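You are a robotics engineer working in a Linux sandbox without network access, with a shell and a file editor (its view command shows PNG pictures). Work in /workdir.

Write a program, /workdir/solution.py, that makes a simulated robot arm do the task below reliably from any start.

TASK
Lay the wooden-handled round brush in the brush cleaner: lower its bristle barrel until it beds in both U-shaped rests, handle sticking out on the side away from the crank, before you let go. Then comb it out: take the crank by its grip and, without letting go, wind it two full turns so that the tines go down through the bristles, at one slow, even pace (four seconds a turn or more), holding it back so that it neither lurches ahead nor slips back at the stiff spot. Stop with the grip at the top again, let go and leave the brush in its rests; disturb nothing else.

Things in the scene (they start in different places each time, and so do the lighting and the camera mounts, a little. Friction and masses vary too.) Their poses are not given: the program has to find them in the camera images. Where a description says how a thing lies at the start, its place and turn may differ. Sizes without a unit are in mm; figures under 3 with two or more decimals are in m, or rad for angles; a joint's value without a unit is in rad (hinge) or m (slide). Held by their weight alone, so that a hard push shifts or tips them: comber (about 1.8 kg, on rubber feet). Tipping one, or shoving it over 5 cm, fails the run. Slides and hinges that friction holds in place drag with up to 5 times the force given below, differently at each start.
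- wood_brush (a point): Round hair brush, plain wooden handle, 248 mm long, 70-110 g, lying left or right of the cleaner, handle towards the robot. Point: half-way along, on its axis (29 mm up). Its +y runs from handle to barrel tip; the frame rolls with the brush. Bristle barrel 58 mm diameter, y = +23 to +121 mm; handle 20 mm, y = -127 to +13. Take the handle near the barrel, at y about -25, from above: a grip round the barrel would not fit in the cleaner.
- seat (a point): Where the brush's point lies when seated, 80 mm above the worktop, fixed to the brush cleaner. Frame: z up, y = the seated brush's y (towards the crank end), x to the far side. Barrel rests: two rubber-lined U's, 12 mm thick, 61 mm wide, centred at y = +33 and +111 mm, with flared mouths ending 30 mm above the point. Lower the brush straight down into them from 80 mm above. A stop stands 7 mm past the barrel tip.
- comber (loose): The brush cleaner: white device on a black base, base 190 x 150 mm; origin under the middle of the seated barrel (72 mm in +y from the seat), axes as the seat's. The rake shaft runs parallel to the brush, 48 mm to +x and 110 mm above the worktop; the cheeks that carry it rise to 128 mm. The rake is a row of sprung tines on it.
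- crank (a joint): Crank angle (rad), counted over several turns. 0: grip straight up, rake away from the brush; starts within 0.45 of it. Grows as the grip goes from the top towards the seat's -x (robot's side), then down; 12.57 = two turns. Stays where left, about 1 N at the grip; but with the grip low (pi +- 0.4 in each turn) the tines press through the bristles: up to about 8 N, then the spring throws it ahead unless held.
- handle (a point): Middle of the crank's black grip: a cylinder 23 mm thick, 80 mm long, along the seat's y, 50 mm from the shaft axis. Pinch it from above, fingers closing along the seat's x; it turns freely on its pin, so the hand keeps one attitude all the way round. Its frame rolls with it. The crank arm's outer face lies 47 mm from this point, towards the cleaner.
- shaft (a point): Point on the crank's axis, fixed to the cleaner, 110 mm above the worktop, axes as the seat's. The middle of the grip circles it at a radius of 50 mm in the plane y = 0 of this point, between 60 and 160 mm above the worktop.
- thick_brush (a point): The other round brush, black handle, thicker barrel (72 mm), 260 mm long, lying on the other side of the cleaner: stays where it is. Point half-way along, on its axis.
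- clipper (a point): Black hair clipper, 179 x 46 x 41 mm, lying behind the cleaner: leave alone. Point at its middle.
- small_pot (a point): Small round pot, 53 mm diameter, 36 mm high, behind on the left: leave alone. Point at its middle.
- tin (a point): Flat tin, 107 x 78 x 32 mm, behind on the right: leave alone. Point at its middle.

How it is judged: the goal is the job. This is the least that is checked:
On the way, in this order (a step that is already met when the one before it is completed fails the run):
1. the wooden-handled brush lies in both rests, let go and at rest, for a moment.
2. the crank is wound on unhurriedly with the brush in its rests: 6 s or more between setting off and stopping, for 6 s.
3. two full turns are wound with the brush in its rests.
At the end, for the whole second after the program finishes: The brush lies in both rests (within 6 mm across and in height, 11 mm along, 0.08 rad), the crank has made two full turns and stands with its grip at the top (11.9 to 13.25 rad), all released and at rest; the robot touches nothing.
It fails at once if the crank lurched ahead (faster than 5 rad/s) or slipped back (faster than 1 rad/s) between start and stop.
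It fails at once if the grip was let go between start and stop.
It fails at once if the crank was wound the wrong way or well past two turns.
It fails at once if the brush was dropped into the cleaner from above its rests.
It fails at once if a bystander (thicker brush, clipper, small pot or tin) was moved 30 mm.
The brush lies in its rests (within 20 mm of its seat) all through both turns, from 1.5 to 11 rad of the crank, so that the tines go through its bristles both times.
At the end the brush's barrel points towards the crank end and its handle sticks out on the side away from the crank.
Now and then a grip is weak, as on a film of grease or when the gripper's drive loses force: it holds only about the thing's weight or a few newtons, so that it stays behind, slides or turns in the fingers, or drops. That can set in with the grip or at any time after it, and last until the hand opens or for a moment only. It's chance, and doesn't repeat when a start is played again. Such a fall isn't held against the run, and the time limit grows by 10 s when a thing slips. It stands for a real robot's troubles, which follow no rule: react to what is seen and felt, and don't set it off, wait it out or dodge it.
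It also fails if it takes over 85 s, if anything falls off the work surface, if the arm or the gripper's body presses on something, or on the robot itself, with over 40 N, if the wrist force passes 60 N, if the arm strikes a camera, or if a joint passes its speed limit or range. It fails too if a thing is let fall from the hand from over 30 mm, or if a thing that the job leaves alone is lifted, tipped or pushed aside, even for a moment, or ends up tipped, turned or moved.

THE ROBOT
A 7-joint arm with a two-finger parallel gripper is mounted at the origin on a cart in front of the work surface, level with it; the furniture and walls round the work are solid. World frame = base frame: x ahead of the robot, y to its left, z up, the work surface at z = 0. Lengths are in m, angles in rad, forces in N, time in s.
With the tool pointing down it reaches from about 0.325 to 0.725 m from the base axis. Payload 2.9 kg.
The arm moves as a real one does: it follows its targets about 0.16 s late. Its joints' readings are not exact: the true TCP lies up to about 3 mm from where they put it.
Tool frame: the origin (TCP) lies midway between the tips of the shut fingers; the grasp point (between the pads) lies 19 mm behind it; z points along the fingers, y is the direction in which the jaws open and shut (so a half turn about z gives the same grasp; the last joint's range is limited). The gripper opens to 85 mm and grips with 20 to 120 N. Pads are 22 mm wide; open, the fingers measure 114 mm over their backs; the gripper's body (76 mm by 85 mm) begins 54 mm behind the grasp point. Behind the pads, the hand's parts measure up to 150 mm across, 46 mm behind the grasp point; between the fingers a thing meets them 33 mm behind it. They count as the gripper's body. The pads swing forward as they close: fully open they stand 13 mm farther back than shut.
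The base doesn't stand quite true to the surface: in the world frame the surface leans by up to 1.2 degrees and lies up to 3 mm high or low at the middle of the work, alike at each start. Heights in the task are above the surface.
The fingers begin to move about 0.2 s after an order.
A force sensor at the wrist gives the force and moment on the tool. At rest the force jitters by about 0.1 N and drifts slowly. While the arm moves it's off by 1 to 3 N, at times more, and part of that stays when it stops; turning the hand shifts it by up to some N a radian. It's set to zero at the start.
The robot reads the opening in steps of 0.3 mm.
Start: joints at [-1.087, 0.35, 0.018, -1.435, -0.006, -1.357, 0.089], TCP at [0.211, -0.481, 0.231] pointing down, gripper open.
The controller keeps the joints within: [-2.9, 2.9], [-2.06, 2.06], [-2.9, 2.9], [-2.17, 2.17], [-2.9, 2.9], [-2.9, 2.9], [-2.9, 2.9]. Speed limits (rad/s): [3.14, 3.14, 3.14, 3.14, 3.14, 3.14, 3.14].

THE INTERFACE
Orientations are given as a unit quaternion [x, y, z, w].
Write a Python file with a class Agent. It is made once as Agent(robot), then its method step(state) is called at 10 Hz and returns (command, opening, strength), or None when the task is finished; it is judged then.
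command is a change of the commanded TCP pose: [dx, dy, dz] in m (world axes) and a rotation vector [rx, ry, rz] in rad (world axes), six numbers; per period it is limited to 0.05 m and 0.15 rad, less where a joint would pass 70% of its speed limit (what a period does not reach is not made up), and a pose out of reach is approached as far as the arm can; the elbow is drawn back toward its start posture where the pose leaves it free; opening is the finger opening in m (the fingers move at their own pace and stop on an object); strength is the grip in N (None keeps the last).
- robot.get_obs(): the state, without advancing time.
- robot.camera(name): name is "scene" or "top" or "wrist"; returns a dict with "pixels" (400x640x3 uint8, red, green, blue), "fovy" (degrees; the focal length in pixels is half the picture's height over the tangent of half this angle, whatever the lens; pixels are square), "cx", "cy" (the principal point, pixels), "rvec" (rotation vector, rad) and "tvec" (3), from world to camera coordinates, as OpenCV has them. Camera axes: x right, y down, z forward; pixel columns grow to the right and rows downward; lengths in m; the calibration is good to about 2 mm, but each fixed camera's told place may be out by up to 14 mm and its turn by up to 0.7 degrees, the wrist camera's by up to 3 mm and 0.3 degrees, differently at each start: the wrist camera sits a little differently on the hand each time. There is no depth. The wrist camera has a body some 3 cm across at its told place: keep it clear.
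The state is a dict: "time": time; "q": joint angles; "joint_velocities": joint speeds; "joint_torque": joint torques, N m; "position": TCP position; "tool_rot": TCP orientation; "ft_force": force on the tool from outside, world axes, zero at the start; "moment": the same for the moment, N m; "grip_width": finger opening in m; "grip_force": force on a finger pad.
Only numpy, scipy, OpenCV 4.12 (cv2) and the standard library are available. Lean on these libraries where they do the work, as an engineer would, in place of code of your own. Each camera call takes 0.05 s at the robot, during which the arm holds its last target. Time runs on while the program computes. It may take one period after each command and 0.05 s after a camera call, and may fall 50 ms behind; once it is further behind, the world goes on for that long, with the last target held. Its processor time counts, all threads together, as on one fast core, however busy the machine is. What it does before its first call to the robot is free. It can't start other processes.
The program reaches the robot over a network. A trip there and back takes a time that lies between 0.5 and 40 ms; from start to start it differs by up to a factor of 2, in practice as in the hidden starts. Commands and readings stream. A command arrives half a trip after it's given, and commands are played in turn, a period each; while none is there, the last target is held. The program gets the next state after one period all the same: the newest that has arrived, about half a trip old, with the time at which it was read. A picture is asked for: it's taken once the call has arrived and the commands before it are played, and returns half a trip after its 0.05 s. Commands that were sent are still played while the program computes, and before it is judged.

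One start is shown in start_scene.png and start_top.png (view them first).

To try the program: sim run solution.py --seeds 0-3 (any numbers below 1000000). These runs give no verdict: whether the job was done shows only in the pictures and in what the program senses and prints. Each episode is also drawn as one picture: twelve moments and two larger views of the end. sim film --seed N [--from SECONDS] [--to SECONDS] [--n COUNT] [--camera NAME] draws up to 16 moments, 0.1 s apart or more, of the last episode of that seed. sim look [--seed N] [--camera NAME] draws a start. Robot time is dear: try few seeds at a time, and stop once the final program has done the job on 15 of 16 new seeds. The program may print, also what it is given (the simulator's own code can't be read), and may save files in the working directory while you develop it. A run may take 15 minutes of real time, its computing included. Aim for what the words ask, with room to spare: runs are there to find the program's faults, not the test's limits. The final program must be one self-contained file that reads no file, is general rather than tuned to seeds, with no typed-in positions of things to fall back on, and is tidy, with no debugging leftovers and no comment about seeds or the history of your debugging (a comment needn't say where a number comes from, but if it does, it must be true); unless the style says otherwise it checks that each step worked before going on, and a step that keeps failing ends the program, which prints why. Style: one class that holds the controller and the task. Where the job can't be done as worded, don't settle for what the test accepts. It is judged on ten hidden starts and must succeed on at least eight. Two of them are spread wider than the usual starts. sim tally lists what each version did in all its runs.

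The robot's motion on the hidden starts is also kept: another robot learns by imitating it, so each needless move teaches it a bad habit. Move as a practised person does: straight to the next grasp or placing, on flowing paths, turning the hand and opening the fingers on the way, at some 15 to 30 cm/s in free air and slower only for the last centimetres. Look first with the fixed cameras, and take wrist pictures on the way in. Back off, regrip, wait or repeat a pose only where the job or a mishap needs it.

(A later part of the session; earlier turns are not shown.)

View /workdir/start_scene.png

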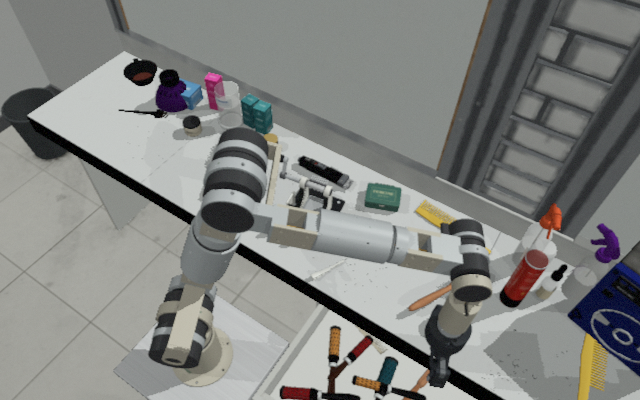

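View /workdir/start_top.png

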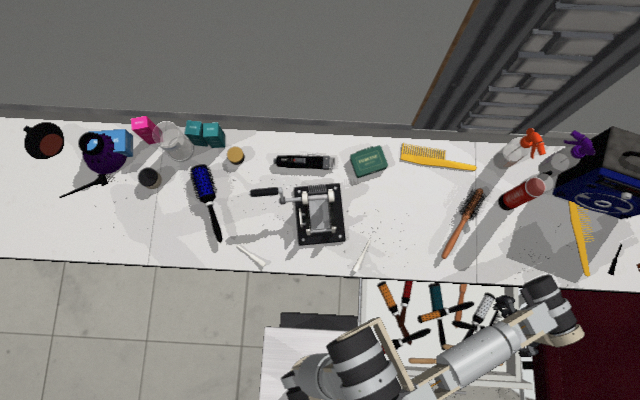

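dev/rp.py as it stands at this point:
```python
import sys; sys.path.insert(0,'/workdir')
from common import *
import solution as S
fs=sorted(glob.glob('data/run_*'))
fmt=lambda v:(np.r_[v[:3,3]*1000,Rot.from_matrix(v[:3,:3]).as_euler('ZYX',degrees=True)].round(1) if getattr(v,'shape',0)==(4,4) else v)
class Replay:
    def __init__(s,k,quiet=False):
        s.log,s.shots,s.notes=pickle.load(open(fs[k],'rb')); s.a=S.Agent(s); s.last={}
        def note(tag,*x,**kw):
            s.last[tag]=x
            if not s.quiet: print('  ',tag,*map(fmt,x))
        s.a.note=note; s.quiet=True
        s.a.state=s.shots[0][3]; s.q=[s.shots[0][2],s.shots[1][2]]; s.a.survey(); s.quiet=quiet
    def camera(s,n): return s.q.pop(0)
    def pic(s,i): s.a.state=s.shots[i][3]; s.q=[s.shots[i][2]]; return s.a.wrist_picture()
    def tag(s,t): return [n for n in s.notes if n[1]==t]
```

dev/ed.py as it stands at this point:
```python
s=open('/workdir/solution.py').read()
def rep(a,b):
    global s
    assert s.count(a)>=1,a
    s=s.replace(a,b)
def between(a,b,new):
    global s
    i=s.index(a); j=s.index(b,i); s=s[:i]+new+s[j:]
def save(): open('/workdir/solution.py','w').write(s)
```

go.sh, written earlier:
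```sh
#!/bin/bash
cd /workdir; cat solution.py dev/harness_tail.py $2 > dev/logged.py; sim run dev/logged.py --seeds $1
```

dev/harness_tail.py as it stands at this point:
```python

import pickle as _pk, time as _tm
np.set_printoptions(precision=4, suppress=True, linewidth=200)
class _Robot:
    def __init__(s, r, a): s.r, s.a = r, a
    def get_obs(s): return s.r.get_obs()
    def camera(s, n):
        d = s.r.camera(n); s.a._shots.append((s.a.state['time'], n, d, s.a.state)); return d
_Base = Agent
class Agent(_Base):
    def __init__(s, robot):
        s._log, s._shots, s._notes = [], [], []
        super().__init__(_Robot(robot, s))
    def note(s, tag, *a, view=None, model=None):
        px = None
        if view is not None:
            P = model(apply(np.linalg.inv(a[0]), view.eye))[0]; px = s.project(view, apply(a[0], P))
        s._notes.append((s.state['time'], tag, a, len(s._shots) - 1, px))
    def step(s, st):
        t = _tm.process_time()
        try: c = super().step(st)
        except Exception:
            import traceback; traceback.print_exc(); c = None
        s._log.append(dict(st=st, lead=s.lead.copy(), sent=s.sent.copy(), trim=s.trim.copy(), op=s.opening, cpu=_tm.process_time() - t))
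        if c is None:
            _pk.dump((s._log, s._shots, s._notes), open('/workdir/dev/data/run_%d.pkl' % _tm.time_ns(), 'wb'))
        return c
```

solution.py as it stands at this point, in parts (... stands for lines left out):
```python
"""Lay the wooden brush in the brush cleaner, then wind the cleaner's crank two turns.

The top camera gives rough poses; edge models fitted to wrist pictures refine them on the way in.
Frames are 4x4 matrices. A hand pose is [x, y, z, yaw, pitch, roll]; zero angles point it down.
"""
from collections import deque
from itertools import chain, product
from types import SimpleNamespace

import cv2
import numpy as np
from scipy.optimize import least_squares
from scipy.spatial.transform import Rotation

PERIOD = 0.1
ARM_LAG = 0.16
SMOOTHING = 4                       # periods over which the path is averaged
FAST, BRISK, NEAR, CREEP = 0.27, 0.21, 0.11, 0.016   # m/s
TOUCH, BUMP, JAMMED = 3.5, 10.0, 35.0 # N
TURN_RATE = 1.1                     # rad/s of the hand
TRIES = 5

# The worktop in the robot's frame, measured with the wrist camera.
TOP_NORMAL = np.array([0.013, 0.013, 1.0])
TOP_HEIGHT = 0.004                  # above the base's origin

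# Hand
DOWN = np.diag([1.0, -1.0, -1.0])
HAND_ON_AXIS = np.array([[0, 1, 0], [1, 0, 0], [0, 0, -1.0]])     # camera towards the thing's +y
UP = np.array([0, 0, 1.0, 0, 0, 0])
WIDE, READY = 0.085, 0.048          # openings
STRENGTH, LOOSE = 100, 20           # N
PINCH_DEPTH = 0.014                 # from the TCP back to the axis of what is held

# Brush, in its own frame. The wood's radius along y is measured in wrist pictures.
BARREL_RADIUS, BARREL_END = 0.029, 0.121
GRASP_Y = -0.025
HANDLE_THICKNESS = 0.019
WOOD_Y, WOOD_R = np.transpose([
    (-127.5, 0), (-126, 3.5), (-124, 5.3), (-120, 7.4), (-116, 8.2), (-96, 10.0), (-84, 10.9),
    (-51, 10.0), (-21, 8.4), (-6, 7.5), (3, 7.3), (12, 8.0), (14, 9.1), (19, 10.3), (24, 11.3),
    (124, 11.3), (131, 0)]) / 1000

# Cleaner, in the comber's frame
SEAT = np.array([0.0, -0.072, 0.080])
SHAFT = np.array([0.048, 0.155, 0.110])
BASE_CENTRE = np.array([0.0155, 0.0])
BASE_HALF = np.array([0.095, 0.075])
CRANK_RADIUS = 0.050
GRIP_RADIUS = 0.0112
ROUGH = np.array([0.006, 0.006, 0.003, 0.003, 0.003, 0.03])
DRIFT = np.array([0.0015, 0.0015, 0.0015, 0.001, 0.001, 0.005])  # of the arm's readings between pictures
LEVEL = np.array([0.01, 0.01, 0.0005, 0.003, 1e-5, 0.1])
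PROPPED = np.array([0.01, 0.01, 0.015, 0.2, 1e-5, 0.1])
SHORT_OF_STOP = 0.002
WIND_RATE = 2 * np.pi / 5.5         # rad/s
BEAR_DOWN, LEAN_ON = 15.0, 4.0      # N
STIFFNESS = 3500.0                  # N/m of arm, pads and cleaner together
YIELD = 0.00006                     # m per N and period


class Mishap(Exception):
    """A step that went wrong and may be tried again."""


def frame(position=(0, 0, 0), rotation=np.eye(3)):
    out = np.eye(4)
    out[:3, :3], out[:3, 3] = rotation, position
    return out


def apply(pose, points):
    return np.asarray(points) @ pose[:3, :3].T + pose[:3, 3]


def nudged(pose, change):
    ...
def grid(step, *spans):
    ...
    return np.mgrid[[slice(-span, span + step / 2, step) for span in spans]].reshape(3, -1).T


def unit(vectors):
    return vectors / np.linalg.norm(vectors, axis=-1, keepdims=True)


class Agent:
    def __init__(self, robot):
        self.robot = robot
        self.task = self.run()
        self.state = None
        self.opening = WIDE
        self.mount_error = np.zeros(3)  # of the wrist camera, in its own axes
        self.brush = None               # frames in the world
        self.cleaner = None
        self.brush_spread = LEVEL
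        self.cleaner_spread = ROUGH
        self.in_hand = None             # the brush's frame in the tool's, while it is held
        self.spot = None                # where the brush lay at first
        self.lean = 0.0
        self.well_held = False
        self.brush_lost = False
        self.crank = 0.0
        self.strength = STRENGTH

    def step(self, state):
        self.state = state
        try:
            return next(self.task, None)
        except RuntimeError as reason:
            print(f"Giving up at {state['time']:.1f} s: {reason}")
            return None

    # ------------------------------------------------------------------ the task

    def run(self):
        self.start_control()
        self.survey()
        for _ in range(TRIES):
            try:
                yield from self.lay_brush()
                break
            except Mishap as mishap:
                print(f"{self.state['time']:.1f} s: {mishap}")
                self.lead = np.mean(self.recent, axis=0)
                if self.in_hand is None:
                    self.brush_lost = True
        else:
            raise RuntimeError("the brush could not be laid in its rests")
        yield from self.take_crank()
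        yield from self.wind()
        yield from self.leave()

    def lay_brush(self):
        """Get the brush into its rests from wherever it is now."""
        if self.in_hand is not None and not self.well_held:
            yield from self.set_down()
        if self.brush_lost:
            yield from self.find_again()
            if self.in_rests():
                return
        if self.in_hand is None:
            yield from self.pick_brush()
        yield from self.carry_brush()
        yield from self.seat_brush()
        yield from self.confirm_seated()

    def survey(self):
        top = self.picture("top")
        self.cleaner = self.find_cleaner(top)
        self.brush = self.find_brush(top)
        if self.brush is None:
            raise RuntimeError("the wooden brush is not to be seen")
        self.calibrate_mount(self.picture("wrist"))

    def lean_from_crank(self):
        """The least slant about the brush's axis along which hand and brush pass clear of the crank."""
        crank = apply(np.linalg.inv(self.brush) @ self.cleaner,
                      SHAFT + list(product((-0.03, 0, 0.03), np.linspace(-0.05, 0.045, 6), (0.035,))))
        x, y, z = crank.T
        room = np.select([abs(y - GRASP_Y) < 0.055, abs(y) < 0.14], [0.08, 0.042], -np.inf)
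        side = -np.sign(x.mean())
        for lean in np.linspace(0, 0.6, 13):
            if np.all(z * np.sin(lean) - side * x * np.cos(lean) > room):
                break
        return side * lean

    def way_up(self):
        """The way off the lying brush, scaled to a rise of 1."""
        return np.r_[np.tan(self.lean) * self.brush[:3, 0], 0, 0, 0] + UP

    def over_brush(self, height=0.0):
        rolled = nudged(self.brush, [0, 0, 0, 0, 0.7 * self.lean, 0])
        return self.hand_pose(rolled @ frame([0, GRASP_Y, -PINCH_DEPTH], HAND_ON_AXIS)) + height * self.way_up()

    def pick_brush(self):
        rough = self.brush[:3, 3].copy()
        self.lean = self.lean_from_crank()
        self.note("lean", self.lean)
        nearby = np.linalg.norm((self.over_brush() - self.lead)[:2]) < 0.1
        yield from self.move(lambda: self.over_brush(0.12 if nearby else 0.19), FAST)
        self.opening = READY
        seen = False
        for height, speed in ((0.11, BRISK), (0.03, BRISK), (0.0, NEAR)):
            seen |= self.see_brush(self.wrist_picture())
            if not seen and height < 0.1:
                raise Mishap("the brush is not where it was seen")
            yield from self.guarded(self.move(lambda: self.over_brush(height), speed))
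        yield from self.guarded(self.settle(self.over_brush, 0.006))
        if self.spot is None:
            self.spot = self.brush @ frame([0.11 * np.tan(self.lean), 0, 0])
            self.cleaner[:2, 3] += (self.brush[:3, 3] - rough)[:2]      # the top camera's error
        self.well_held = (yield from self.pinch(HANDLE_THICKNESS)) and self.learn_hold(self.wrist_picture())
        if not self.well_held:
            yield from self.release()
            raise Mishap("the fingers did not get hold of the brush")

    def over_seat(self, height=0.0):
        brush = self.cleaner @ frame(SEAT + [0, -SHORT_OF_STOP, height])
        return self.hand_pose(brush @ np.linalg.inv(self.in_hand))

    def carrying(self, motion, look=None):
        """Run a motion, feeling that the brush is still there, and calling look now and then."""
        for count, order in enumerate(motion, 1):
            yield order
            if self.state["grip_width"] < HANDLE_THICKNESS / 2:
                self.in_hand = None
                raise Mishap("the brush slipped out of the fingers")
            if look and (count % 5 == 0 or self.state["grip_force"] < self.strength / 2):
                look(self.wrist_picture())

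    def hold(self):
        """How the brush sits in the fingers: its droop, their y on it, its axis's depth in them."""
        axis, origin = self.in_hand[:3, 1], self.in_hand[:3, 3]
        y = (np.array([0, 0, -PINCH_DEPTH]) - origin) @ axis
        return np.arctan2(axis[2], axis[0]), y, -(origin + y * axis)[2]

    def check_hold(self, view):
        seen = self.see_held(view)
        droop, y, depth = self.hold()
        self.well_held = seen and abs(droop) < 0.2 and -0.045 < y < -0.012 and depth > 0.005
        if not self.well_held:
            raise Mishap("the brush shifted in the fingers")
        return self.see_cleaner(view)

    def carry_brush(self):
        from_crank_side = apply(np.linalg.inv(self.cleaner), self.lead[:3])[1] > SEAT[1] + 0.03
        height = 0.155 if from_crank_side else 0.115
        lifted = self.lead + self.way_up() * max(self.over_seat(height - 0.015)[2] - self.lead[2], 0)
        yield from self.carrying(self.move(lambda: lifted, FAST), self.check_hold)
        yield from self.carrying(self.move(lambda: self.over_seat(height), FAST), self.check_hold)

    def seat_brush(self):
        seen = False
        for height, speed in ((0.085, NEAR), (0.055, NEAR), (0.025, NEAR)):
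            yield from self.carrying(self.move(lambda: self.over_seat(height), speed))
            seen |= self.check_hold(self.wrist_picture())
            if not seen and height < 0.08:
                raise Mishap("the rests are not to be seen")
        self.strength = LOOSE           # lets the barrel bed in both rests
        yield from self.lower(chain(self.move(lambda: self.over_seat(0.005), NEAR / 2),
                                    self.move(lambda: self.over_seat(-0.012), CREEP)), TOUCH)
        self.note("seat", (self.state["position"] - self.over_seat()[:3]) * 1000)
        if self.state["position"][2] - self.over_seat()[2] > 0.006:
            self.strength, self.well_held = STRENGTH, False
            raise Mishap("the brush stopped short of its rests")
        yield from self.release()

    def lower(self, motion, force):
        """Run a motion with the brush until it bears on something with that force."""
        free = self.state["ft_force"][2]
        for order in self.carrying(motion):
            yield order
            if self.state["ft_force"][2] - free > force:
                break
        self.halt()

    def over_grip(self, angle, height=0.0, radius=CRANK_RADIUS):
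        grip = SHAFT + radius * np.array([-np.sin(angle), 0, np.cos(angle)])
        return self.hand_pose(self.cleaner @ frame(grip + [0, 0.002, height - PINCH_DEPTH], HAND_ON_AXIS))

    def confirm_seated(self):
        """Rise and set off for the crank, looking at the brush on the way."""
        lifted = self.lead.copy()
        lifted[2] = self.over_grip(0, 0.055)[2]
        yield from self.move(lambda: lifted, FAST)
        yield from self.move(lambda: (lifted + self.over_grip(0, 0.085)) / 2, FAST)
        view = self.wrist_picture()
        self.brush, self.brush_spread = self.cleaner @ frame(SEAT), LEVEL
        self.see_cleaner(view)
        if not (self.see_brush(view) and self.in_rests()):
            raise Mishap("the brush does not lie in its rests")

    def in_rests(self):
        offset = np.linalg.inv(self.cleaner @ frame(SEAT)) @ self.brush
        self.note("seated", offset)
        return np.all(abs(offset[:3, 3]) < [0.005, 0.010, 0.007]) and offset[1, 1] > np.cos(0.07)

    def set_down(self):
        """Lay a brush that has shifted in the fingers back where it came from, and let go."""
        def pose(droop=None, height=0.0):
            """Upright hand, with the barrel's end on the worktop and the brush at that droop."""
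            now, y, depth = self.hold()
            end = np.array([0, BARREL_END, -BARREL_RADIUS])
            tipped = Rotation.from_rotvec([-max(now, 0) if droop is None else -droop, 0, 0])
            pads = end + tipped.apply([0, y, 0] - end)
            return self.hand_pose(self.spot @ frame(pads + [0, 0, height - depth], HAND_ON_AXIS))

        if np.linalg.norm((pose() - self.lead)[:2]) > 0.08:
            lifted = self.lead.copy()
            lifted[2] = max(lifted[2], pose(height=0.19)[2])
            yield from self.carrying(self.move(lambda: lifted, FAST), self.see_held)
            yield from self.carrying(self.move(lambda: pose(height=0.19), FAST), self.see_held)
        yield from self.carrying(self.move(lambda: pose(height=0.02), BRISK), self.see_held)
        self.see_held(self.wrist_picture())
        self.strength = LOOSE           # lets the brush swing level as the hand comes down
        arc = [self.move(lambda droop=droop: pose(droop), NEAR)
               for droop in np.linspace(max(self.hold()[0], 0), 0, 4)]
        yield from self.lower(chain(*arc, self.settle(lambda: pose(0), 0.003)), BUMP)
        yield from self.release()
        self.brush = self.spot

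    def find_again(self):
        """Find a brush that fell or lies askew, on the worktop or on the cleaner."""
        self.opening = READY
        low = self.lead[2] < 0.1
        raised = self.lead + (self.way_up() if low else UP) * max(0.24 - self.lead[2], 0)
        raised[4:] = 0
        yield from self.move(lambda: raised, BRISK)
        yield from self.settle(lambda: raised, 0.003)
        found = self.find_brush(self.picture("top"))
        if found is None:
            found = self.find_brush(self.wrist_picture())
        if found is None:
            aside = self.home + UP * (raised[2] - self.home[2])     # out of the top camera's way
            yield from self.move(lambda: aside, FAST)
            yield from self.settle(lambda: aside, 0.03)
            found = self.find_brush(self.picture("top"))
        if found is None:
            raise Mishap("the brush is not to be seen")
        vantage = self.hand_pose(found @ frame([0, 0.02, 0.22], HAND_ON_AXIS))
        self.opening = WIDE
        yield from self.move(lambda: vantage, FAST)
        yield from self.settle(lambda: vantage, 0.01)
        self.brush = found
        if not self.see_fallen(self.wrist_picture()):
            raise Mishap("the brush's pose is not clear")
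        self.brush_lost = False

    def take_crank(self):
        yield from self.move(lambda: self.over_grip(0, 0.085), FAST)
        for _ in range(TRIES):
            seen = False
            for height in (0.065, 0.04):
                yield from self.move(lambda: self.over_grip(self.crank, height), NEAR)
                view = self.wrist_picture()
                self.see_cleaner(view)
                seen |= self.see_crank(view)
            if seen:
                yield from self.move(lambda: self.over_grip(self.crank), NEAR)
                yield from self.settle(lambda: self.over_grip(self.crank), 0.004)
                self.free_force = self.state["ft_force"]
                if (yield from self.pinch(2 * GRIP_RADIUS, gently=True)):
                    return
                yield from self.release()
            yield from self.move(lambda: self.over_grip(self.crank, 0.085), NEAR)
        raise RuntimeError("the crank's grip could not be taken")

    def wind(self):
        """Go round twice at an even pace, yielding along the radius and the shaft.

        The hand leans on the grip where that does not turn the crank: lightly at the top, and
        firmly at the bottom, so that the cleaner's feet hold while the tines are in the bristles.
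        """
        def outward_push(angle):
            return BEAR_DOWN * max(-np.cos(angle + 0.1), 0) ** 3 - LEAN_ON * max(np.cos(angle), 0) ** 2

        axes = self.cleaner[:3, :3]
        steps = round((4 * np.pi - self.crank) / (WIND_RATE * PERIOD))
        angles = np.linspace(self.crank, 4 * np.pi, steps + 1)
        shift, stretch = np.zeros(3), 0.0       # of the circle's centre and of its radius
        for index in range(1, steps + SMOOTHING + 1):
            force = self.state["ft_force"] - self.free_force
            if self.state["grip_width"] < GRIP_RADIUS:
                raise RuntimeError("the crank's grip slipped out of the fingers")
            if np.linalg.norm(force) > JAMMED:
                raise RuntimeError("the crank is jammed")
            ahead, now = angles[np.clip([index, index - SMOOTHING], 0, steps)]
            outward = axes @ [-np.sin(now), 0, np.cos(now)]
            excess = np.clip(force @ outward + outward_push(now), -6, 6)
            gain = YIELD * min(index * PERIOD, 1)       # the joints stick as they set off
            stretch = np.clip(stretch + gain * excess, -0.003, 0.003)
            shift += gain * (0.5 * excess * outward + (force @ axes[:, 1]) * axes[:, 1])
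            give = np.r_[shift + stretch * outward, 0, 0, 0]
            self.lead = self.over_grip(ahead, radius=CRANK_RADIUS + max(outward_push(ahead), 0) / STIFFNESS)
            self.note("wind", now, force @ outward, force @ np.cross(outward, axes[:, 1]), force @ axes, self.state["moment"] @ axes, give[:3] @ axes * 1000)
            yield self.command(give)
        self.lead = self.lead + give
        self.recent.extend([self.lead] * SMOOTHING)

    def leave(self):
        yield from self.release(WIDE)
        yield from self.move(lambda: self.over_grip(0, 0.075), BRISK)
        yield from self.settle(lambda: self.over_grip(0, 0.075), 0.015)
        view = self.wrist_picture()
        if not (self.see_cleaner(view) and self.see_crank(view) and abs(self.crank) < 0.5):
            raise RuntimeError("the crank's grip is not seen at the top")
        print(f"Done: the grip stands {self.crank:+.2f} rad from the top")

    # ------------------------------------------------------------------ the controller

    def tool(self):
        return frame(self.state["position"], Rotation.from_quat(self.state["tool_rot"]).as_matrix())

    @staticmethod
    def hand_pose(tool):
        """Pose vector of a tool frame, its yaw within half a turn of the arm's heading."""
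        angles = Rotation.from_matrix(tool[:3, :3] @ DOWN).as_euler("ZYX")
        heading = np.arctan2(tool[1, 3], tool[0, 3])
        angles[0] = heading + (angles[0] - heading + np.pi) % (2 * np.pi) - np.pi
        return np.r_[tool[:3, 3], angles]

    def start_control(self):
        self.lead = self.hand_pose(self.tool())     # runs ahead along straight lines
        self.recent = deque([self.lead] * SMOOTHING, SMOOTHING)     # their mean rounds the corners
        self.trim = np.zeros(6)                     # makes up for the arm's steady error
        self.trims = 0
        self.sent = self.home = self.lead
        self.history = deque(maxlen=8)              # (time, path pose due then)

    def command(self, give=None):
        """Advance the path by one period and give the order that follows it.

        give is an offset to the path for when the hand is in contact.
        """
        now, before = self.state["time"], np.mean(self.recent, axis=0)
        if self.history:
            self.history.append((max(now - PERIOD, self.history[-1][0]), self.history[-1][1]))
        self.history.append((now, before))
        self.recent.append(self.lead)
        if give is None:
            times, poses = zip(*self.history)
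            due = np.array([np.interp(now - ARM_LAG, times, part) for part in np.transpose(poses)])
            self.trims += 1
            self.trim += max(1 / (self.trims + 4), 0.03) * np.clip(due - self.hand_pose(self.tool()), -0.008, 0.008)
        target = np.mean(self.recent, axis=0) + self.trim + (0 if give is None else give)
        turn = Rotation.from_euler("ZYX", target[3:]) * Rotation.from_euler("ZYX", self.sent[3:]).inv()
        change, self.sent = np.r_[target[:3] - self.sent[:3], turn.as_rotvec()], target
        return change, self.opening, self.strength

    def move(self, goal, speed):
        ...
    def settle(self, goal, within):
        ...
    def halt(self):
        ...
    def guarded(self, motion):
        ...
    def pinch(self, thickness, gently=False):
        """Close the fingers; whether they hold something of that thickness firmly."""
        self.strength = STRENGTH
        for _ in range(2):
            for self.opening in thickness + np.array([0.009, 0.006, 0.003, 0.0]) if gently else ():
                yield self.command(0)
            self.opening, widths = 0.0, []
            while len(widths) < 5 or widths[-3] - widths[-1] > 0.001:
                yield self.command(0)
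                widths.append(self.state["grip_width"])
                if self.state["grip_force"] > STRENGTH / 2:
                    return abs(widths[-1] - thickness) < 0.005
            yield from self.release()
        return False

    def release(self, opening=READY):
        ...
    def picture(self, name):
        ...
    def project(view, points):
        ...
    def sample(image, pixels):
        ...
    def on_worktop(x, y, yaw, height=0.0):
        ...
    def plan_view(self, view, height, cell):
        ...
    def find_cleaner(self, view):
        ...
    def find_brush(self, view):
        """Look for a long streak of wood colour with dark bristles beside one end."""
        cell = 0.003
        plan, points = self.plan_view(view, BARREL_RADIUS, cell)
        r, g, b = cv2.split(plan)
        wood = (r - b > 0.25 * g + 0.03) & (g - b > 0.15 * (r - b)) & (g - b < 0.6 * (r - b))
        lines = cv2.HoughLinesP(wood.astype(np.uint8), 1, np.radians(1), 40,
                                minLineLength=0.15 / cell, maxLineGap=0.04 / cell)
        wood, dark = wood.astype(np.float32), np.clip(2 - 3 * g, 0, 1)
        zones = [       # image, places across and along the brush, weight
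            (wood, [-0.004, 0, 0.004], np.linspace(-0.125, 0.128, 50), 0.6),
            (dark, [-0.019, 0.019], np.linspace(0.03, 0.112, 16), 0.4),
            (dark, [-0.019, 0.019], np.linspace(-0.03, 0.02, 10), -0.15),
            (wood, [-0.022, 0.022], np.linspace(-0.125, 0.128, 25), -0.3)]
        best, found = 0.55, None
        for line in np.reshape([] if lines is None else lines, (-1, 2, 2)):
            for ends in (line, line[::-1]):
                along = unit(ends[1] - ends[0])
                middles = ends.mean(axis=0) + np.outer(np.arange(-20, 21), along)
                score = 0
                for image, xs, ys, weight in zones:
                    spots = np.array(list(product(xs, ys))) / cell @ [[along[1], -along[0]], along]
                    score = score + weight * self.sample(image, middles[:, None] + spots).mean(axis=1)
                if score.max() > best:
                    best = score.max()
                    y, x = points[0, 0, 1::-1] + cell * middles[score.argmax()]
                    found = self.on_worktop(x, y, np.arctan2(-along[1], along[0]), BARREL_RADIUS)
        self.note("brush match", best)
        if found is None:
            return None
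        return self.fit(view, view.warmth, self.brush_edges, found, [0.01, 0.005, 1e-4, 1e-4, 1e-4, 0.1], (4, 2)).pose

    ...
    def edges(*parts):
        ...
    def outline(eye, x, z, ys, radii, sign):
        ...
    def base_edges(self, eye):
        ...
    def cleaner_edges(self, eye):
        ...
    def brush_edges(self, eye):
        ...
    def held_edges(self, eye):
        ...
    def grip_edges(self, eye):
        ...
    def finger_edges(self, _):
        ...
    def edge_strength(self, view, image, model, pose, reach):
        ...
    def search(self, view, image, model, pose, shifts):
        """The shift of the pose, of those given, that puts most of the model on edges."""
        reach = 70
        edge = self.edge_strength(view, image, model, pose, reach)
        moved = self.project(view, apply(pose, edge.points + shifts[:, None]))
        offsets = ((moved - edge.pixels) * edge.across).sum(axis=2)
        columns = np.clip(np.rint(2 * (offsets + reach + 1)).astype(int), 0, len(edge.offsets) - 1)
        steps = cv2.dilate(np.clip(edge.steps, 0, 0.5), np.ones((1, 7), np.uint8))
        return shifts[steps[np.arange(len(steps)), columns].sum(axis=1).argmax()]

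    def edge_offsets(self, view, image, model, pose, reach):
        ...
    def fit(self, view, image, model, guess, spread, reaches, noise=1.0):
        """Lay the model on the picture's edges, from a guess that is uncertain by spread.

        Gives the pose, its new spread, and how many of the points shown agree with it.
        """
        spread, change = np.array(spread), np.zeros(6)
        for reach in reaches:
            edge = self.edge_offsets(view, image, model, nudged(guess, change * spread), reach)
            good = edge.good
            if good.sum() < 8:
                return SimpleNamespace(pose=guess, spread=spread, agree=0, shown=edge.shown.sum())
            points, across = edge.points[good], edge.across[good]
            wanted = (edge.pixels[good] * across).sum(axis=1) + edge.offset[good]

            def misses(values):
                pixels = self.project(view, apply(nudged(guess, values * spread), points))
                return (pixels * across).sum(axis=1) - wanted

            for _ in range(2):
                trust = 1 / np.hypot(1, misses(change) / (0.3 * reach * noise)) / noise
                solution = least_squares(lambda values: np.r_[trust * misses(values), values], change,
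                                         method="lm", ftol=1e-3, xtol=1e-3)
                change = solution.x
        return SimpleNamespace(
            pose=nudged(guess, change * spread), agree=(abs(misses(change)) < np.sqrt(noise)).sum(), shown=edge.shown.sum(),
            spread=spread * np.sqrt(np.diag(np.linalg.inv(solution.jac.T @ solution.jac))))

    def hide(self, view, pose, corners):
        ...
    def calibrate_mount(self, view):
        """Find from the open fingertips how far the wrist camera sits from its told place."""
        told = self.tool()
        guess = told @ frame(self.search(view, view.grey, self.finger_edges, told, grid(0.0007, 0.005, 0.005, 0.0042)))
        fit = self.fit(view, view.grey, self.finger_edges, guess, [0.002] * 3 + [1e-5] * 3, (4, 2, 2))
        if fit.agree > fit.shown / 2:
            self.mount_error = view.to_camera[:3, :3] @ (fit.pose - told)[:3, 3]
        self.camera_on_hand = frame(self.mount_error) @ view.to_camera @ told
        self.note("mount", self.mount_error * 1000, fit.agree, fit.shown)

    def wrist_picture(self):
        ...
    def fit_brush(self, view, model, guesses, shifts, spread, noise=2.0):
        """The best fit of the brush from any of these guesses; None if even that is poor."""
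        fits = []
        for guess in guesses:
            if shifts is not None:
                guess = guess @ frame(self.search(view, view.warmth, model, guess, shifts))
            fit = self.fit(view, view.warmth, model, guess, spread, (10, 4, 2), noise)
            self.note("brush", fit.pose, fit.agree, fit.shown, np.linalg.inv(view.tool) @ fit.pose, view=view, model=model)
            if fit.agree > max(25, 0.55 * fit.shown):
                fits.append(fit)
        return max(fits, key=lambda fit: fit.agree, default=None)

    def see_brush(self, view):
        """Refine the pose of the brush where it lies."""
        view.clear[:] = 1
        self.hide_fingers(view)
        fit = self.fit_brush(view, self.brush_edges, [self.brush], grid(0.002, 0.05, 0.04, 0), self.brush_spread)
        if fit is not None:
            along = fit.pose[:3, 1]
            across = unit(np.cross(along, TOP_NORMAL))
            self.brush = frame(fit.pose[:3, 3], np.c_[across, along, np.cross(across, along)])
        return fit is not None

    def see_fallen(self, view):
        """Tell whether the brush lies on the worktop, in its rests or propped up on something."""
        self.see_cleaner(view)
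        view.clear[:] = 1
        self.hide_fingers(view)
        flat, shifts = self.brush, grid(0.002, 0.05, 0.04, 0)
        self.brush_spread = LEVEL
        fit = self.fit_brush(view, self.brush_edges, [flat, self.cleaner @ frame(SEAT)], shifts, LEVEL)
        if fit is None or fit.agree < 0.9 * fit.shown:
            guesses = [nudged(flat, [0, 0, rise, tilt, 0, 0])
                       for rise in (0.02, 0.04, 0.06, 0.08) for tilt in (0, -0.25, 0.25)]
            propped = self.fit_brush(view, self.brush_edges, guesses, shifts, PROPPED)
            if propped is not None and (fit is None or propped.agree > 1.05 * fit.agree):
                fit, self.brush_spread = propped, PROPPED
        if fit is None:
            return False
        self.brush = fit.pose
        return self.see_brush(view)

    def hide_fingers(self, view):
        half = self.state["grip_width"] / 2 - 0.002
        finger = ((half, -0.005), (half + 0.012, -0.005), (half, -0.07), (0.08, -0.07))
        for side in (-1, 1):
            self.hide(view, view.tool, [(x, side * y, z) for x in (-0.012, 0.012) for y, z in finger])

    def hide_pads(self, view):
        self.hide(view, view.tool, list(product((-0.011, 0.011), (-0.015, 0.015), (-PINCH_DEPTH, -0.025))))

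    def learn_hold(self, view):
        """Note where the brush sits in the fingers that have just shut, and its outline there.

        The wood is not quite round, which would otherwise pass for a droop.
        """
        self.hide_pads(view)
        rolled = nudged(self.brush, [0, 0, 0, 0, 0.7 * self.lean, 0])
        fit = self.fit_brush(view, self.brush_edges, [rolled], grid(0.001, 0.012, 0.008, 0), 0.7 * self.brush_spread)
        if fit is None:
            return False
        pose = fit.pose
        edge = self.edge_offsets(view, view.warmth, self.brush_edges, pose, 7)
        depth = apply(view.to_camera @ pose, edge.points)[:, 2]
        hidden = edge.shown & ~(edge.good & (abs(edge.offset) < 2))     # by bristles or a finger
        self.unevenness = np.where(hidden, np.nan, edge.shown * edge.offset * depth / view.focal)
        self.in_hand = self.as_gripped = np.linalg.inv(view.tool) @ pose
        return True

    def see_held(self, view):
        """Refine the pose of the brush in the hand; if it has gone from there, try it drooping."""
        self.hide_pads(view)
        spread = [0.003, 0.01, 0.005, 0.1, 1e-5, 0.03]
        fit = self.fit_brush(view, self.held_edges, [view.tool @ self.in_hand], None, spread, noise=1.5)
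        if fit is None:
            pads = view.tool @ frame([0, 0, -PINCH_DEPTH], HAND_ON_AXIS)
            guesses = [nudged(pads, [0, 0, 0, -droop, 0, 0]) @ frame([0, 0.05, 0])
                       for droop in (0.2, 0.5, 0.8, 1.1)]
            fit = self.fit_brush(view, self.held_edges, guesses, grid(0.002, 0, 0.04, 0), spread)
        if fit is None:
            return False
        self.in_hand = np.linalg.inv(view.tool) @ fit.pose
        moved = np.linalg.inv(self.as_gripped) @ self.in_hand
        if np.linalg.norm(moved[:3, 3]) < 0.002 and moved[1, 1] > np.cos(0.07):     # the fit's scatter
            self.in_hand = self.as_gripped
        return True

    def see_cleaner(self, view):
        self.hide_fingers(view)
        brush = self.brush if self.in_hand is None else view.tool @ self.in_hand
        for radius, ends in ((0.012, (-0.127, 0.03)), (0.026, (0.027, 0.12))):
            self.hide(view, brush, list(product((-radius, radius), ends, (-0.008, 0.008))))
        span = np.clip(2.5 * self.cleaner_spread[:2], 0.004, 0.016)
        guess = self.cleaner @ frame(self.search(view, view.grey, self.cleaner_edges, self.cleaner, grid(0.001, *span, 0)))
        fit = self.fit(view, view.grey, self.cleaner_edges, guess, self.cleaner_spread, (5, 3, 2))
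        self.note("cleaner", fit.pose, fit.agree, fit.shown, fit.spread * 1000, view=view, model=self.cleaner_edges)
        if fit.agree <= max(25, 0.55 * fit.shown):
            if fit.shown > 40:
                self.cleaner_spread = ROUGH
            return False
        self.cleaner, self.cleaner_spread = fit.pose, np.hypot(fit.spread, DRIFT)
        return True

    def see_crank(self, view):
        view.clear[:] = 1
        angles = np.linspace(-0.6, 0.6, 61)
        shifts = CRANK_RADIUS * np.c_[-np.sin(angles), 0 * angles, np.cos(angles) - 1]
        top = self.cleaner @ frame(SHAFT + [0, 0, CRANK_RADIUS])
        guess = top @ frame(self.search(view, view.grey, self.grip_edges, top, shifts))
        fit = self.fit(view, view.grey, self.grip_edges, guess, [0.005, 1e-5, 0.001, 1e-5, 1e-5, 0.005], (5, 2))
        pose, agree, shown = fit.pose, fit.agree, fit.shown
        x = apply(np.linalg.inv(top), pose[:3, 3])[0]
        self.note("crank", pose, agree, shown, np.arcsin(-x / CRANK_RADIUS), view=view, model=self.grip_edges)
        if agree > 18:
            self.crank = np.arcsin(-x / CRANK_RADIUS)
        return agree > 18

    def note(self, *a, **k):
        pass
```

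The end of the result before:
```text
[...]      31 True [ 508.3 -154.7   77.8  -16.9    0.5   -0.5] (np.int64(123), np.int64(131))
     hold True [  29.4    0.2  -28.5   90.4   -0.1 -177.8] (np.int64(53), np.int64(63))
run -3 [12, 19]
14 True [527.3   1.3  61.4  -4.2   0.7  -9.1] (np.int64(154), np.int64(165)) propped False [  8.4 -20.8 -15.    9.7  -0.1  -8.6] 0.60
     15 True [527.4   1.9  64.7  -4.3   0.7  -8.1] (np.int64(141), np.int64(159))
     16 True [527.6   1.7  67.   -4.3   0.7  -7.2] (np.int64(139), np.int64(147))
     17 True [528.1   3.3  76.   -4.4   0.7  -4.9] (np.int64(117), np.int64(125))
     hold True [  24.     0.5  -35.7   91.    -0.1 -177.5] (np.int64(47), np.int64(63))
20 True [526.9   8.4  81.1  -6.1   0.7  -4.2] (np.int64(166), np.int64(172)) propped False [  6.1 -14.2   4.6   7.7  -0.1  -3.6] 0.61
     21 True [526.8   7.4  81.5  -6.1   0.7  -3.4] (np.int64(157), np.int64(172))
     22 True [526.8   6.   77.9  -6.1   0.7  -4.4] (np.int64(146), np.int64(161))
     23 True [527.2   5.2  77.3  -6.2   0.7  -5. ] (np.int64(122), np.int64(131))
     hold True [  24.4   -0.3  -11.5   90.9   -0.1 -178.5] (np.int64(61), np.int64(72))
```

```bash
cd /workdir/dev; cat > t21.py <<'E'
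from rp import *
ims=[]
for k in range(-18,-8):
    r=Replay(k,quiet=True); a=r.a
    if not r.tag('wind'): continue
    a.cleaner=r.tag('cleaner')[-1][2][0]; a.brush=a.cleaner@S.frame(S.SEAT)
    v=r.pic(len(r.shots)-1); ok=a.see_brush(v); print(k,ok,r.last['brush'][1:3],a.in_rests(),fmt(r.last['seated'][0]))
    ims.append(v.rgb[...,::-1])
cv2.imwrite('/tmp/z.png',np.vstack([np.hstack(ims[:2]),np.hstack(ims[2:4])]))
E
python3 t21.py
```

View /tmp/z.png

```text
-18 True (np.int64(28), np.int64(43)) True [-2.4 -2.4  0.  -1.1  0.  -0. ]
-16 True (np.int64(32), np.int64(45)) True [-1.1 -2.4  0.  -0.4 -0.1 -0. ]
-15 False (np.int64(21), np.int64(43)) True [ 0. -0.  0. -0.  0. -0.]
-14 True (np.int64(31), np.int64(42)) True [-1.2 -4.9 -0.  -0.4  0.1  0. ]
-13 True (np.int64(32), np.int64(44)) True [-1.1 -7.9  0.   0.2  0.  -0. ]
-12 True (np.int64(36), np.int64(47)) True [ 0.7 -4.3 -0.   1.1  0.3  0. ]
-11 False (np.int64(9), np.int64(40)) True [ 0. -0.  0. -0.  0. -0.]
-10 True (np.int64(28), np.int64(44)) True [-0.5 -9.8  0.   0.1  0.2 -0. ]
-9 True (np.int64(30), np.int64(46)) True [ 1.5 -3.4  0.   1.8 -0.   0. ]
[ WARN:0@1.833] global loadsave.cpp:1063 imwrite_ Unsupported depth image for selected encoder is fallbacked to CV_8U.
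```

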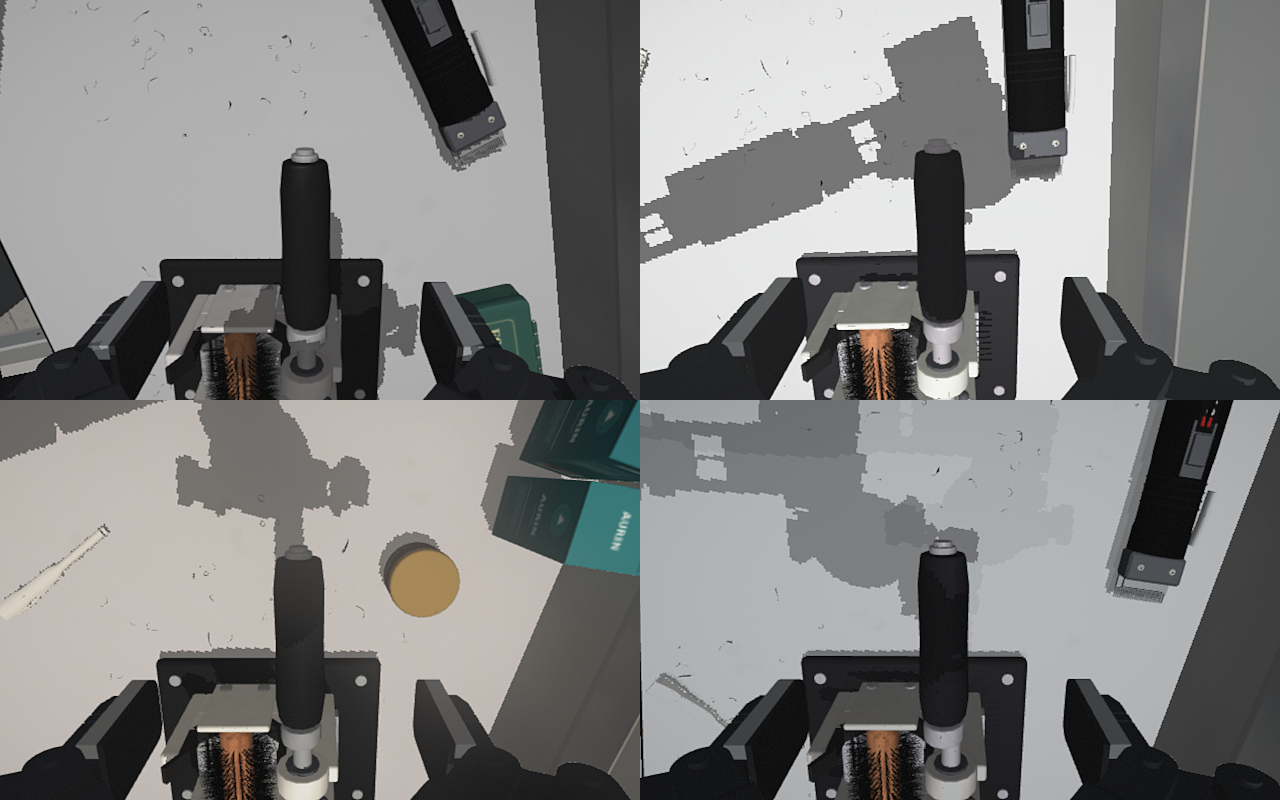

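```bash
cd /workdir/dev; cp ../solution.py v12_noted.py; cat > e21.py <<'E'
import ed, re
from ed import *
ed.s=re.sub(r'\n *self\.note\(.*','',ed.s)
rep('''

    def note(self, *a, **k):
        pass''','')
between('"""Lay the wooden','def frame(','''"""Lay the wooden brush in the brush cleaner, then wind the cleaner's crank two turns.

The top camera gives rough poses; edge models fitted to wrist pictures refine them on the way in.
Frames are 4x4 matrices. A hand pose is [x, y, z, yaw, pitch, roll]; zero angles point it down.
The steps are generators that yield one order a period. A step that may be tried again fails with
RuntimeWarning; RuntimeError ends the program.
"""
from collections import deque
from itertools import chain, product
from types import SimpleNamespace

import cv2
import numpy as np
from scipy.optimize import least_squares
from scipy.spatial.transform import Rotation

TRIES = 5

# Motion
PERIOD, ARM_LAG = 0.1, 0.16                             # s
SMOOTHING = 4                                           # periods over which the path is averaged
FAST, BRISK, NEAR, CREEP = 0.27, 0.21, 0.11, 0.016      # m/s
TURN_RATE = 1.1                                         # rad/s of the hand
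TOUCH, BUMP, JAMMED = 3.5, 10.0, 35.0                   # N at the wrist

# The worktop in the robot's frame, measured with the wrist camera
TOP_NORMAL = np.array([0.013, 0.013, 1.0])
TOP_HEIGHT = 0.004                                      # above the base's origin

# Hand
DOWN = np.diag([1.0, -1.0, -1.0])
HAND_ON_AXIS = np.array([[0, 1, 0], [1, 0, 0], [0, 0, -1.0]])   # camera towards the thing's +y
UP = np.array([0, 0, 1.0, 0, 0, 0])
WIDE, READY = 0.085, 0.048                              # openings
FIRM, LOOSE = 100, 20                                   # N of grip
PINCH_DEPTH = 0.014                                     # from the TCP back to the held thing's axis

# Brush, in its own frame. The wood's radius along y is measured in wrist pictures.
BARREL_RADIUS, BARREL_END = 0.029, 0.121
GRASP_Y = -0.025
HANDLE_THICKNESS = 0.019
WOOD_Y, WOOD_R = np.transpose([
    (-127.5, 0), (-126, 3.5), (-124, 5.3), (-120, 7.4), (-116, 8.2), (-96, 10.0), (-84, 10.9),
    (-51, 10.0), (-21, 8.4), (-6, 7.5), (3, 7.3), (12, 8.0), (14, 9.1), (19, 10.3), (24, 11.3),
    (124, 11.3), (131, 0)]) / 1000

# Cleaner, in the comber's frame
SEAT = np.array([0.0, -0.072, 0.080])
SHAFT = np.array([0.048, 0.155, 0.110])
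BASE_CENTRE = np.array([0.0155, 0.0])
BASE_HALF = np.array([0.095, 0.075])
CRANK_RADIUS, GRIP_RADIUS = 0.050, 0.0112
SHORT_OF_STOP = 0.002                                   # extra room between barrel tip and stop

# Winding
TWO_TURNS = 4 * np.pi
WIND_RATE = 2 * np.pi / 5.5                             # rad/s
BEAR_DOWN, LEAN_ON = 15.0, 4.0                          # N on the grip at the bottom and at the top
STIFFNESS = 3500.0                                      # N/m of arm, pads and cleaner together
YIELD = 0.00006                                         # m per N and period

# Spreads: how far a guessed frame may be out, along and about its own x, y and z
ROUGH = np.array([0.006, 0.006, 0.003, 0.003, 0.003, 0.03])         # cleaner, from the top camera
DRIFT = np.array([0.0015, 0.0015, 0.0015, 0.001, 0.001, 0.005])     # between two wrist pictures
LEVEL = np.array([0.01, 0.01, 0.0005, 0.003, 1e-5, 0.1])            # brush on worktop or in rests
PROPPED = np.array([0.01, 0.01, 0.015, 0.2, 1e-5, 0.1])             # brush fallen on something
HELD = np.array([0.003, 0.01, 0.005, 0.1, 1e-5, 0.03])              # brush in the fingers


''')
rep('STRENGTH','FIRM'); rep('raise Mishap(','raise RuntimeWarning(')
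between('class Agent:','    def step(','''class Agent:
    def __init__(self, robot):
        self.robot = robot
        self.state = robot.get_obs()
        self.task = self.run()

        self.home = self.hand_pose(self.tool())
        self.lead = self.home               # runs ahead along straight lines
        self.recent = deque([self.lead] * SMOOTHING, SMOOTHING)     # their mean rounds the corners
        self.history = deque(maxlen=8)      # (time, path pose due then)
        self.trim = np.zeros(6)             # makes up for the arm's steady error
        self.trims = 0
        self.sent = self.home
        self.opening, self.strength = WIDE, FIRM
        self.free_force = np.zeros(3)       # the sensor's reading just before the crank is taken

        self.mount_error = np.zeros(3)      # of the wrist camera, in its own axes
        self.camera_on_hand = None
        self.cleaner, self.cleaner_spread = None, ROUGH
        self.crank = 0.0
        self.brush, self.brush_spread = None, LEVEL
        self.brush_lost = False
        self.spot = None                    # a free place on the worktop: where the brush lay
        self.lean = 0.0                     # slant of the way to and from the lying brush
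        self.in_hand = None                 # the brush's frame in the tool's, while it is held
        self.as_gripped = None              # the same when the fingers had just shut
        self.unevenness = None              # of its outline then, against the model's
        self.well_held = False

''')
between('    def run(self):','    def survey(','''    def run(self):
        self.survey()
        yield from self.retry(self.lay_brush, "the brush could not be laid in its rests")
        yield from self.retry(self.comb, "the crank could not be wound")
        yield from self.leave()

    def retry(self, job, reason):
        for _ in range(TRIES):
            try:
                yield from job()
                return
            except RuntimeWarning as mishap:
                print(f"{self.state['time']:.1f} s: {mishap}")
                self.lead = np.mean(self.recent, axis=0)
                self.brush_lost = self.in_hand is None
        raise RuntimeError(reason)

    def lay_brush(self):
        """Get the brush into its rests from wherever it is now."""
        if self.in_hand is not None and not self.well_held:
            yield from self.set_down()
        if self.brush_lost:
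            yield from self.find_again()
            if self.in_rests():
                return
        if self.in_hand is None:
            yield from self.pick_brush()
        yield from self.carry_brush()
        yield from self.seat_brush()
        yield from self.confirm_seated()

    def comb(self):
        """Wind the crank from wherever it stands now to the end of its two turns."""
        yield from self.take_crank()
        yield from self.wind()

''')
between('    def start_control','    def command(','')
rep('''    def over_brush(self, height=0.0):
        rolled = nudged(self.brush, [0, 0, 0, 0, 0.7 * self.lean, 0])
        return self.hand_pose(rolled @ frame([0, GRASP_Y, -PINCH_DEPTH], HAND_ON_AXIS)) + height * self.way_up()
''','''    def leant_brush(self):
        """The brush's frame, rolled about its axis as the hand is to be."""
        return nudged(self.brush, [0, 0, 0, 0, 0.7 * self.lean, 0])

    def over_brush(self, height=0.0):
        grasp = self.leant_brush() @ frame([0, GRASP_Y, -PINCH_DEPTH], HAND_ON_AXIS)
        return self.hand_pose(grasp) + height * self.way_up()
''')
rep('''        rolled = nudged(self.brush, [0, 0, 0, 0, 0.7 * self.lean, 0])
        fit = self.fit_brush(view, self.brush_edges, [rolled], grid(0.001, 0.012, 0.008, 0), 0.7 * self.brush_spread)
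''','''        fit = self.fit_brush(view, self.brush_edges, [self.leant_brush()],
                             grid(0.001, 0.012, 0.008, 0), 0.7 * self.brush_spread)
''')
rep('''        self.brush = self.spot
''','''        self.brush, self.brush_spread = self.spot, LEVEL
''')
rep('''        self.see_cleaner(view)
        view.clear[:] = 1
        self.hide_fingers(view)
        flat, shifts = self.brush, grid(0.002, 0.05, 0.04, 0)
''','''        self.see_cleaner(view)
        self.hide_fingers(view)
        flat, shifts = self.brush, grid(0.002, 0.05, 0.04, 0)
''')
rep('''        view.clear[:] = 1
        self.hide_fingers(view)
''','''        self.hide_fingers(view)
''')
rep('''    def hide_fingers(self, view):
''','''    def hide_fingers(self, view):
        """Use all of the picture but the fingers."""
        view.clear[:] = 1
''')
rep('''        self.hide_fingers(view)
        brush = self.brush if''','''        self.hide_fingers(view)
        if self.in_hand is not None:
            self.hide_pads(view)
        brush = self.brush if''')
rep('''        spread = [0.003, 0.01, 0.005, 0.1, 1e-5, 0.03]
''','')
rep('None, spread, noise=1.5','None, HELD, noise=1.5'); rep('grid(0.002, 0, 0.04, 0), spread)','grid(0.002, 0, 0.04, 0), HELD)')
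rep('''            for self.opening in thickness + np.array([0.009, 0.006, 0.003, 0.0]) if gently else ():
                yield self.command(0)
''','''            for gap in (0.009, 0.006, 0.003, 0.0) if gently else ():
                self.opening = thickness + gap
                yield self.command(0)
''')
between('    def take_crank(self):','    def wind(','''    def take_crank(self):
        def above(height):
            return lambda: self.over_grip(self.crank, height)

        yield from self.move(above(0.085), FAST)
        seen = False
        for height in (0.065, 0.04):
            yield from self.move(above(height), NEAR)
            view = self.wrist_picture()
            self.see_cleaner(view)
            seen |= self.see_crank(view)
        if not seen:
            raise RuntimeWarning("the crank's grip is not to be seen")
        yield from self.move(above(0), NEAR)
        yield from self.settle(above(0), 0.004)
        self.free_force = self.state["ft_force"]
        if not (yield from self.pinch(2 * GRIP_RADIUS, gently=True)):
            yield from self.release()
            raise RuntimeWarning("the fingers did not get hold of the crank's grip")

''')
between('        axes = self.cleaner[:3, :3]','    # ------------------------------------------------------------------ the controller','''        axes = self.cleaner[:3, :3]
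        steps = max(round((TWO_TURNS - self.crank) / (WIND_RATE * PERIOD)), 1)
        angles = np.linspace(self.crank, TWO_TURNS, steps + 1)
        shift, stretch = np.zeros(3), 0.0       # of the circle's centre and of its radius
        for index in range(1, steps + SMOOTHING + 1):
            force = self.state["ft_force"] - self.free_force
            if np.linalg.norm(force) > JAMMED:
                raise RuntimeError("the crank is jammed")
            ahead, self.crank = angles[np.clip([index, index - SMOOTHING], 0, steps)]
            outward = axes @ [-np.sin(self.crank), 0, np.cos(self.crank)]
            excess = np.clip(force @ outward + outward_push(self.crank), -6, 6)
            gain = YIELD * min(index * PERIOD, 1)       # the joints stick as they set off
            stretch = np.clip(stretch + gain * excess, -0.003, 0.003)
            shift += gain * (0.5 * excess * outward + (force @ axes[:, 1]) * axes[:, 1])
            give = np.r_[shift + stretch * outward, 0, 0, 0]
            radius = CRANK_RADIUS + max(outward_push(ahead), 0) / STIFFNESS
            self.lead = self.over_grip(ahead, radius=radius)
            yield self.command(give)
            slipped = self.state["grip_width"] < GRIP_RADIUS
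            if slipped:
                break
        self.lead = np.mean(self.recent, axis=0) + give
        self.recent.extend([self.lead] * SMOOTHING)
        if slipped:
            self.crank -= 0.4                   # it stayed behind before the fingers could shut
            yield from self.release()
            raise RuntimeWarning("the crank's grip slipped out of the fingers")

    def leave(self):
        """Let go, rise clear of the crank and check the result."""
        yield from self.release(WIDE)
        clear = self.over_grip(0, 0.075)
        yield from self.move(lambda: clear, BRISK)
        yield from self.settle(lambda: clear, 0.015)
        view = self.wrist_picture()
        if not (self.see_cleaner(view) and self.see_crank(view) and abs(self.crank - TWO_TURNS) < 0.5):
            raise RuntimeError("the crank's grip is not seen at the top")
        print(f"Done: the crank stands at {self.crank:.2f} rad")

''')
i=ed.s.index('    def see_crank')
ed.s=ed.s[:i]+'''    def see_crank(self, view):
        """Refine the crank's angle from the outline of its grip."""
        view.clear[:] = 1
        angles = np.linspace(-0.6, 0.6, 61)
        shifts = CRANK_RADIUS * np.c_[-np.sin(angles), 0 * angles, np.cos(angles) - 1]
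        grip = nudged(self.cleaner, [*SHAFT, 0, -self.crank, 0]) @ frame([0, 0, CRANK_RADIUS])
        guess = self.search(view, view.grey, self.grip_edges, grip, shifts)
        fit = self.fit(view, view.grey, self.grip_edges, guess,
                       [0.005, 1e-5, 0.001, 1e-5, 1e-5, 0.005], (5, 2))
        if fit.agree <= 18:
            return False
        x, _, z = apply(np.linalg.inv(grip), fit.pose[:3, 3])
        self.crank += np.arctan2(-x, CRANK_RADIUS + z)
        return True
'''
rep('''"""The shift of the pose, of those given, that puts most of the model on edges."""''','''"""The pose moved by the one of those shifts that puts most of the model on edges."""''')
rep("return shifts[steps[np.arange(len(steps)), columns].sum(axis=1).argmax()]","return pose @ frame(shifts[steps[np.arange(len(steps)), columns].sum(axis=1).argmax()])")
rep("told @ frame(self.search(view, view.grey, self.finger_edges, told, grid(0.0007, 0.005, 0.005, 0.0042)))","self.search(view, view.grey, self.finger_edges, told, grid(0.0007, 0.005, 0.005, 0.0042))")
rep("guess @ frame(self.search(view, view.warmth, model, guess, shifts))","self.search(view, view.warmth, model, guess, shifts)")
rep("self.cleaner @ frame(self.search(view, view.grey, self.cleaner_edges, self.cleaner, grid(0.001, *span, 0)))","self.search(view, view.grey, self.cleaner_edges, self.cleaner, grid(0.001, *span, 0))")
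rep('''            pose=nudged(guess, change * spread), agree=(abs(misses(change)) < np.sqrt(noise)).sum(), shown=edge.shown.sum(),
''','''            pose=nudged(guess, change * spread), shown=edge.shown.sum(),
            agree=(abs(misses(change)) < np.sqrt(noise)).sum(),
''')
rep('''        return self.fit(view, view.warmth, self.brush_edges, found, [0.01, 0.005, 1e-4, 1e-4, 1e-4, 0.1], (4, 2)).pose''','''        return self.fit(view, view.warmth, self.brush_edges, found,
                        [0.01, 0.005, 1e-4, 1e-4, 1e-4, 0.1], (4, 2)).pose''')
rep('''            self.trim += max(1 / (self.trims + 4), 0.03) * np.clip(due - self.hand_pose(self.tool()), -0.008, 0.008)
''','''            error = np.clip(due - self.hand_pose(self.tool()), -0.008, 0.008)
            self.trim += max(1 / (self.trims + 4), 0.03) * error
''')
save()
E
python3 e21.py; cd ..; awk 'length>105{print FILENAME":"FNR": "length}' solution.py; python3 -m pyflakes solution.py 2>&1|head
cat > dev/harness_tail.py <<'E'

import pickle as _pk, time as _tm
np.set_printoptions(precision=4, suppress=True, linewidth=200)
class _Robot:
    def __init__(s, r, a): s.r, s.a = r, a
    def get_obs(s): return s.r.get_obs()
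    def camera(s, n):
        d = s.r.camera(n); s.a._shots.append((s.a.state['time'], n, d, s.a.state)); return d
_Base = Agent
_e = lambda v: np.r_[v[:3, 3] * 1000, Rotation.from_matrix(v[:3, :3]).as_euler('ZYX', degrees=True)].round(1)
class Agent(_Base):
    def __init__(s, robot):
        s._log, s._shots, s._notes, s._winding = [], [], [], False
        super().__init__(_Robot(robot, s))
    def fit(s, view, image, model, *a, **k):
        f = super().fit(view, image, model, *a, **k)
        P = model(apply(np.linalg.inv(f.pose), view.eye))[0]
        s._notes.append((s.state['time'], model.__name__, (f.pose, f.agree, f.shown), len(s._shots) - 1, s.project(view, apply(f.pose, P))))
        return f
    def wind(s):
        s._winding = True
        try:
            for o in super().wind():
                ax = s.cleaner[:3, :3]; F = s.state['ft_force'] - s.free_force; out = ax @ [-np.sin(s.crank), 0, np.cos(s.crank)]
                s._notes.append((s.state['time'], 'wind', (s.crank, F @ out, F @ np.cross(out, ax[:, 1]), F @ ax, s.state['moment'] @ ax, (s.sent - s.trim - np.mean(s.recent, axis=0))[:3] @ ax * 1000), 0, None))
                yield o
        finally: s._winding = False
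    def run(s):
        yield from super().run()
        s.picture('top'); c0 = s.cleaner.copy(); s._notes.append((s.state['time'], 'end', (c0,), len(s._shots) - 1, None))
        g = s.hand_pose(s.cleaner @ frame(SEAT + [0, 0, 0.14], HAND_ON_AXIS))
        yield from s.move(lambda: g, FAST); yield from s.settle(lambda: g, 0.002)
        v = s.wrist_picture(); s.brush = s.cleaner @ frame(SEAT); s.brush_spread = LEVEL * [1, 1, 6, 10, 1, 1]; s.cleaner_spread = ROUGH
        print('after', s.see_cleaner(v), s.see_brush(v), _e(np.linalg.inv(s.cleaner @ frame(SEAT)) @ s.brush))
    def step(s, st):
        t = _tm.process_time()
        try: c = super().step(st)
        except Exception:
            import traceback; traceback.print_exc(); c = None
        s._log.append(dict(st=st, lead=s.lead.copy(), sent=s.sent.copy(), trim=s.trim.copy(), op=s.opening, cpu=_tm.process_time() - t))
        if c is None:
            _pk.dump((s._log, s._shots, s._notes), open('/workdir/dev/data/run_%d.pkl' % _tm.time_ns(), 'wb'))
        return c
E
cat > dev/inj2.py <<'E'

_Logged = Agent
class Agent(_Logged):
    _over = False
    def step(s, st):
        c = super().step(st)
        if c is not None and s._winding and not s._over:
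            if 4.3 < s.crank < 5.2: c = (c[0], 0.027, c[2])
            elif s.crank >= 5.2: s._over = True
        return c
E
dev/go.sh 11-12
```

```text
solution.py:217: 108
solution.py:283: 106
solution.py:630: 106
solution.py:797: 113
solution.py:831: 107
seed 11: ran (28.08 s)
  peaks (forces smoothed over 0.04 s; joint_speed as a share of its limit): {'wrist_N': 15.44, 'joint_speed': 0.38}
  printed:
    Done: the crank stands at 12.58 rad
    after True True [-0.5 -4.   0.2  0.1  0.2  0.2]
seed 12: ran (19.3 s, 0.07 s of it while the program computed)
  peaks (forces smoothed over 0.04 s; joint_speed as a share of its limit): {'wrist_N': 42.17, 'joint_speed': 0.42}
  printed:
    Giving up at 19.2 s: the crank is jammed
seed 11 drawn, picture: /workdir/pics/film_27_11.png
seed 12 drawn, picture: /workdir/pics/film_27_12.png
2 run
```

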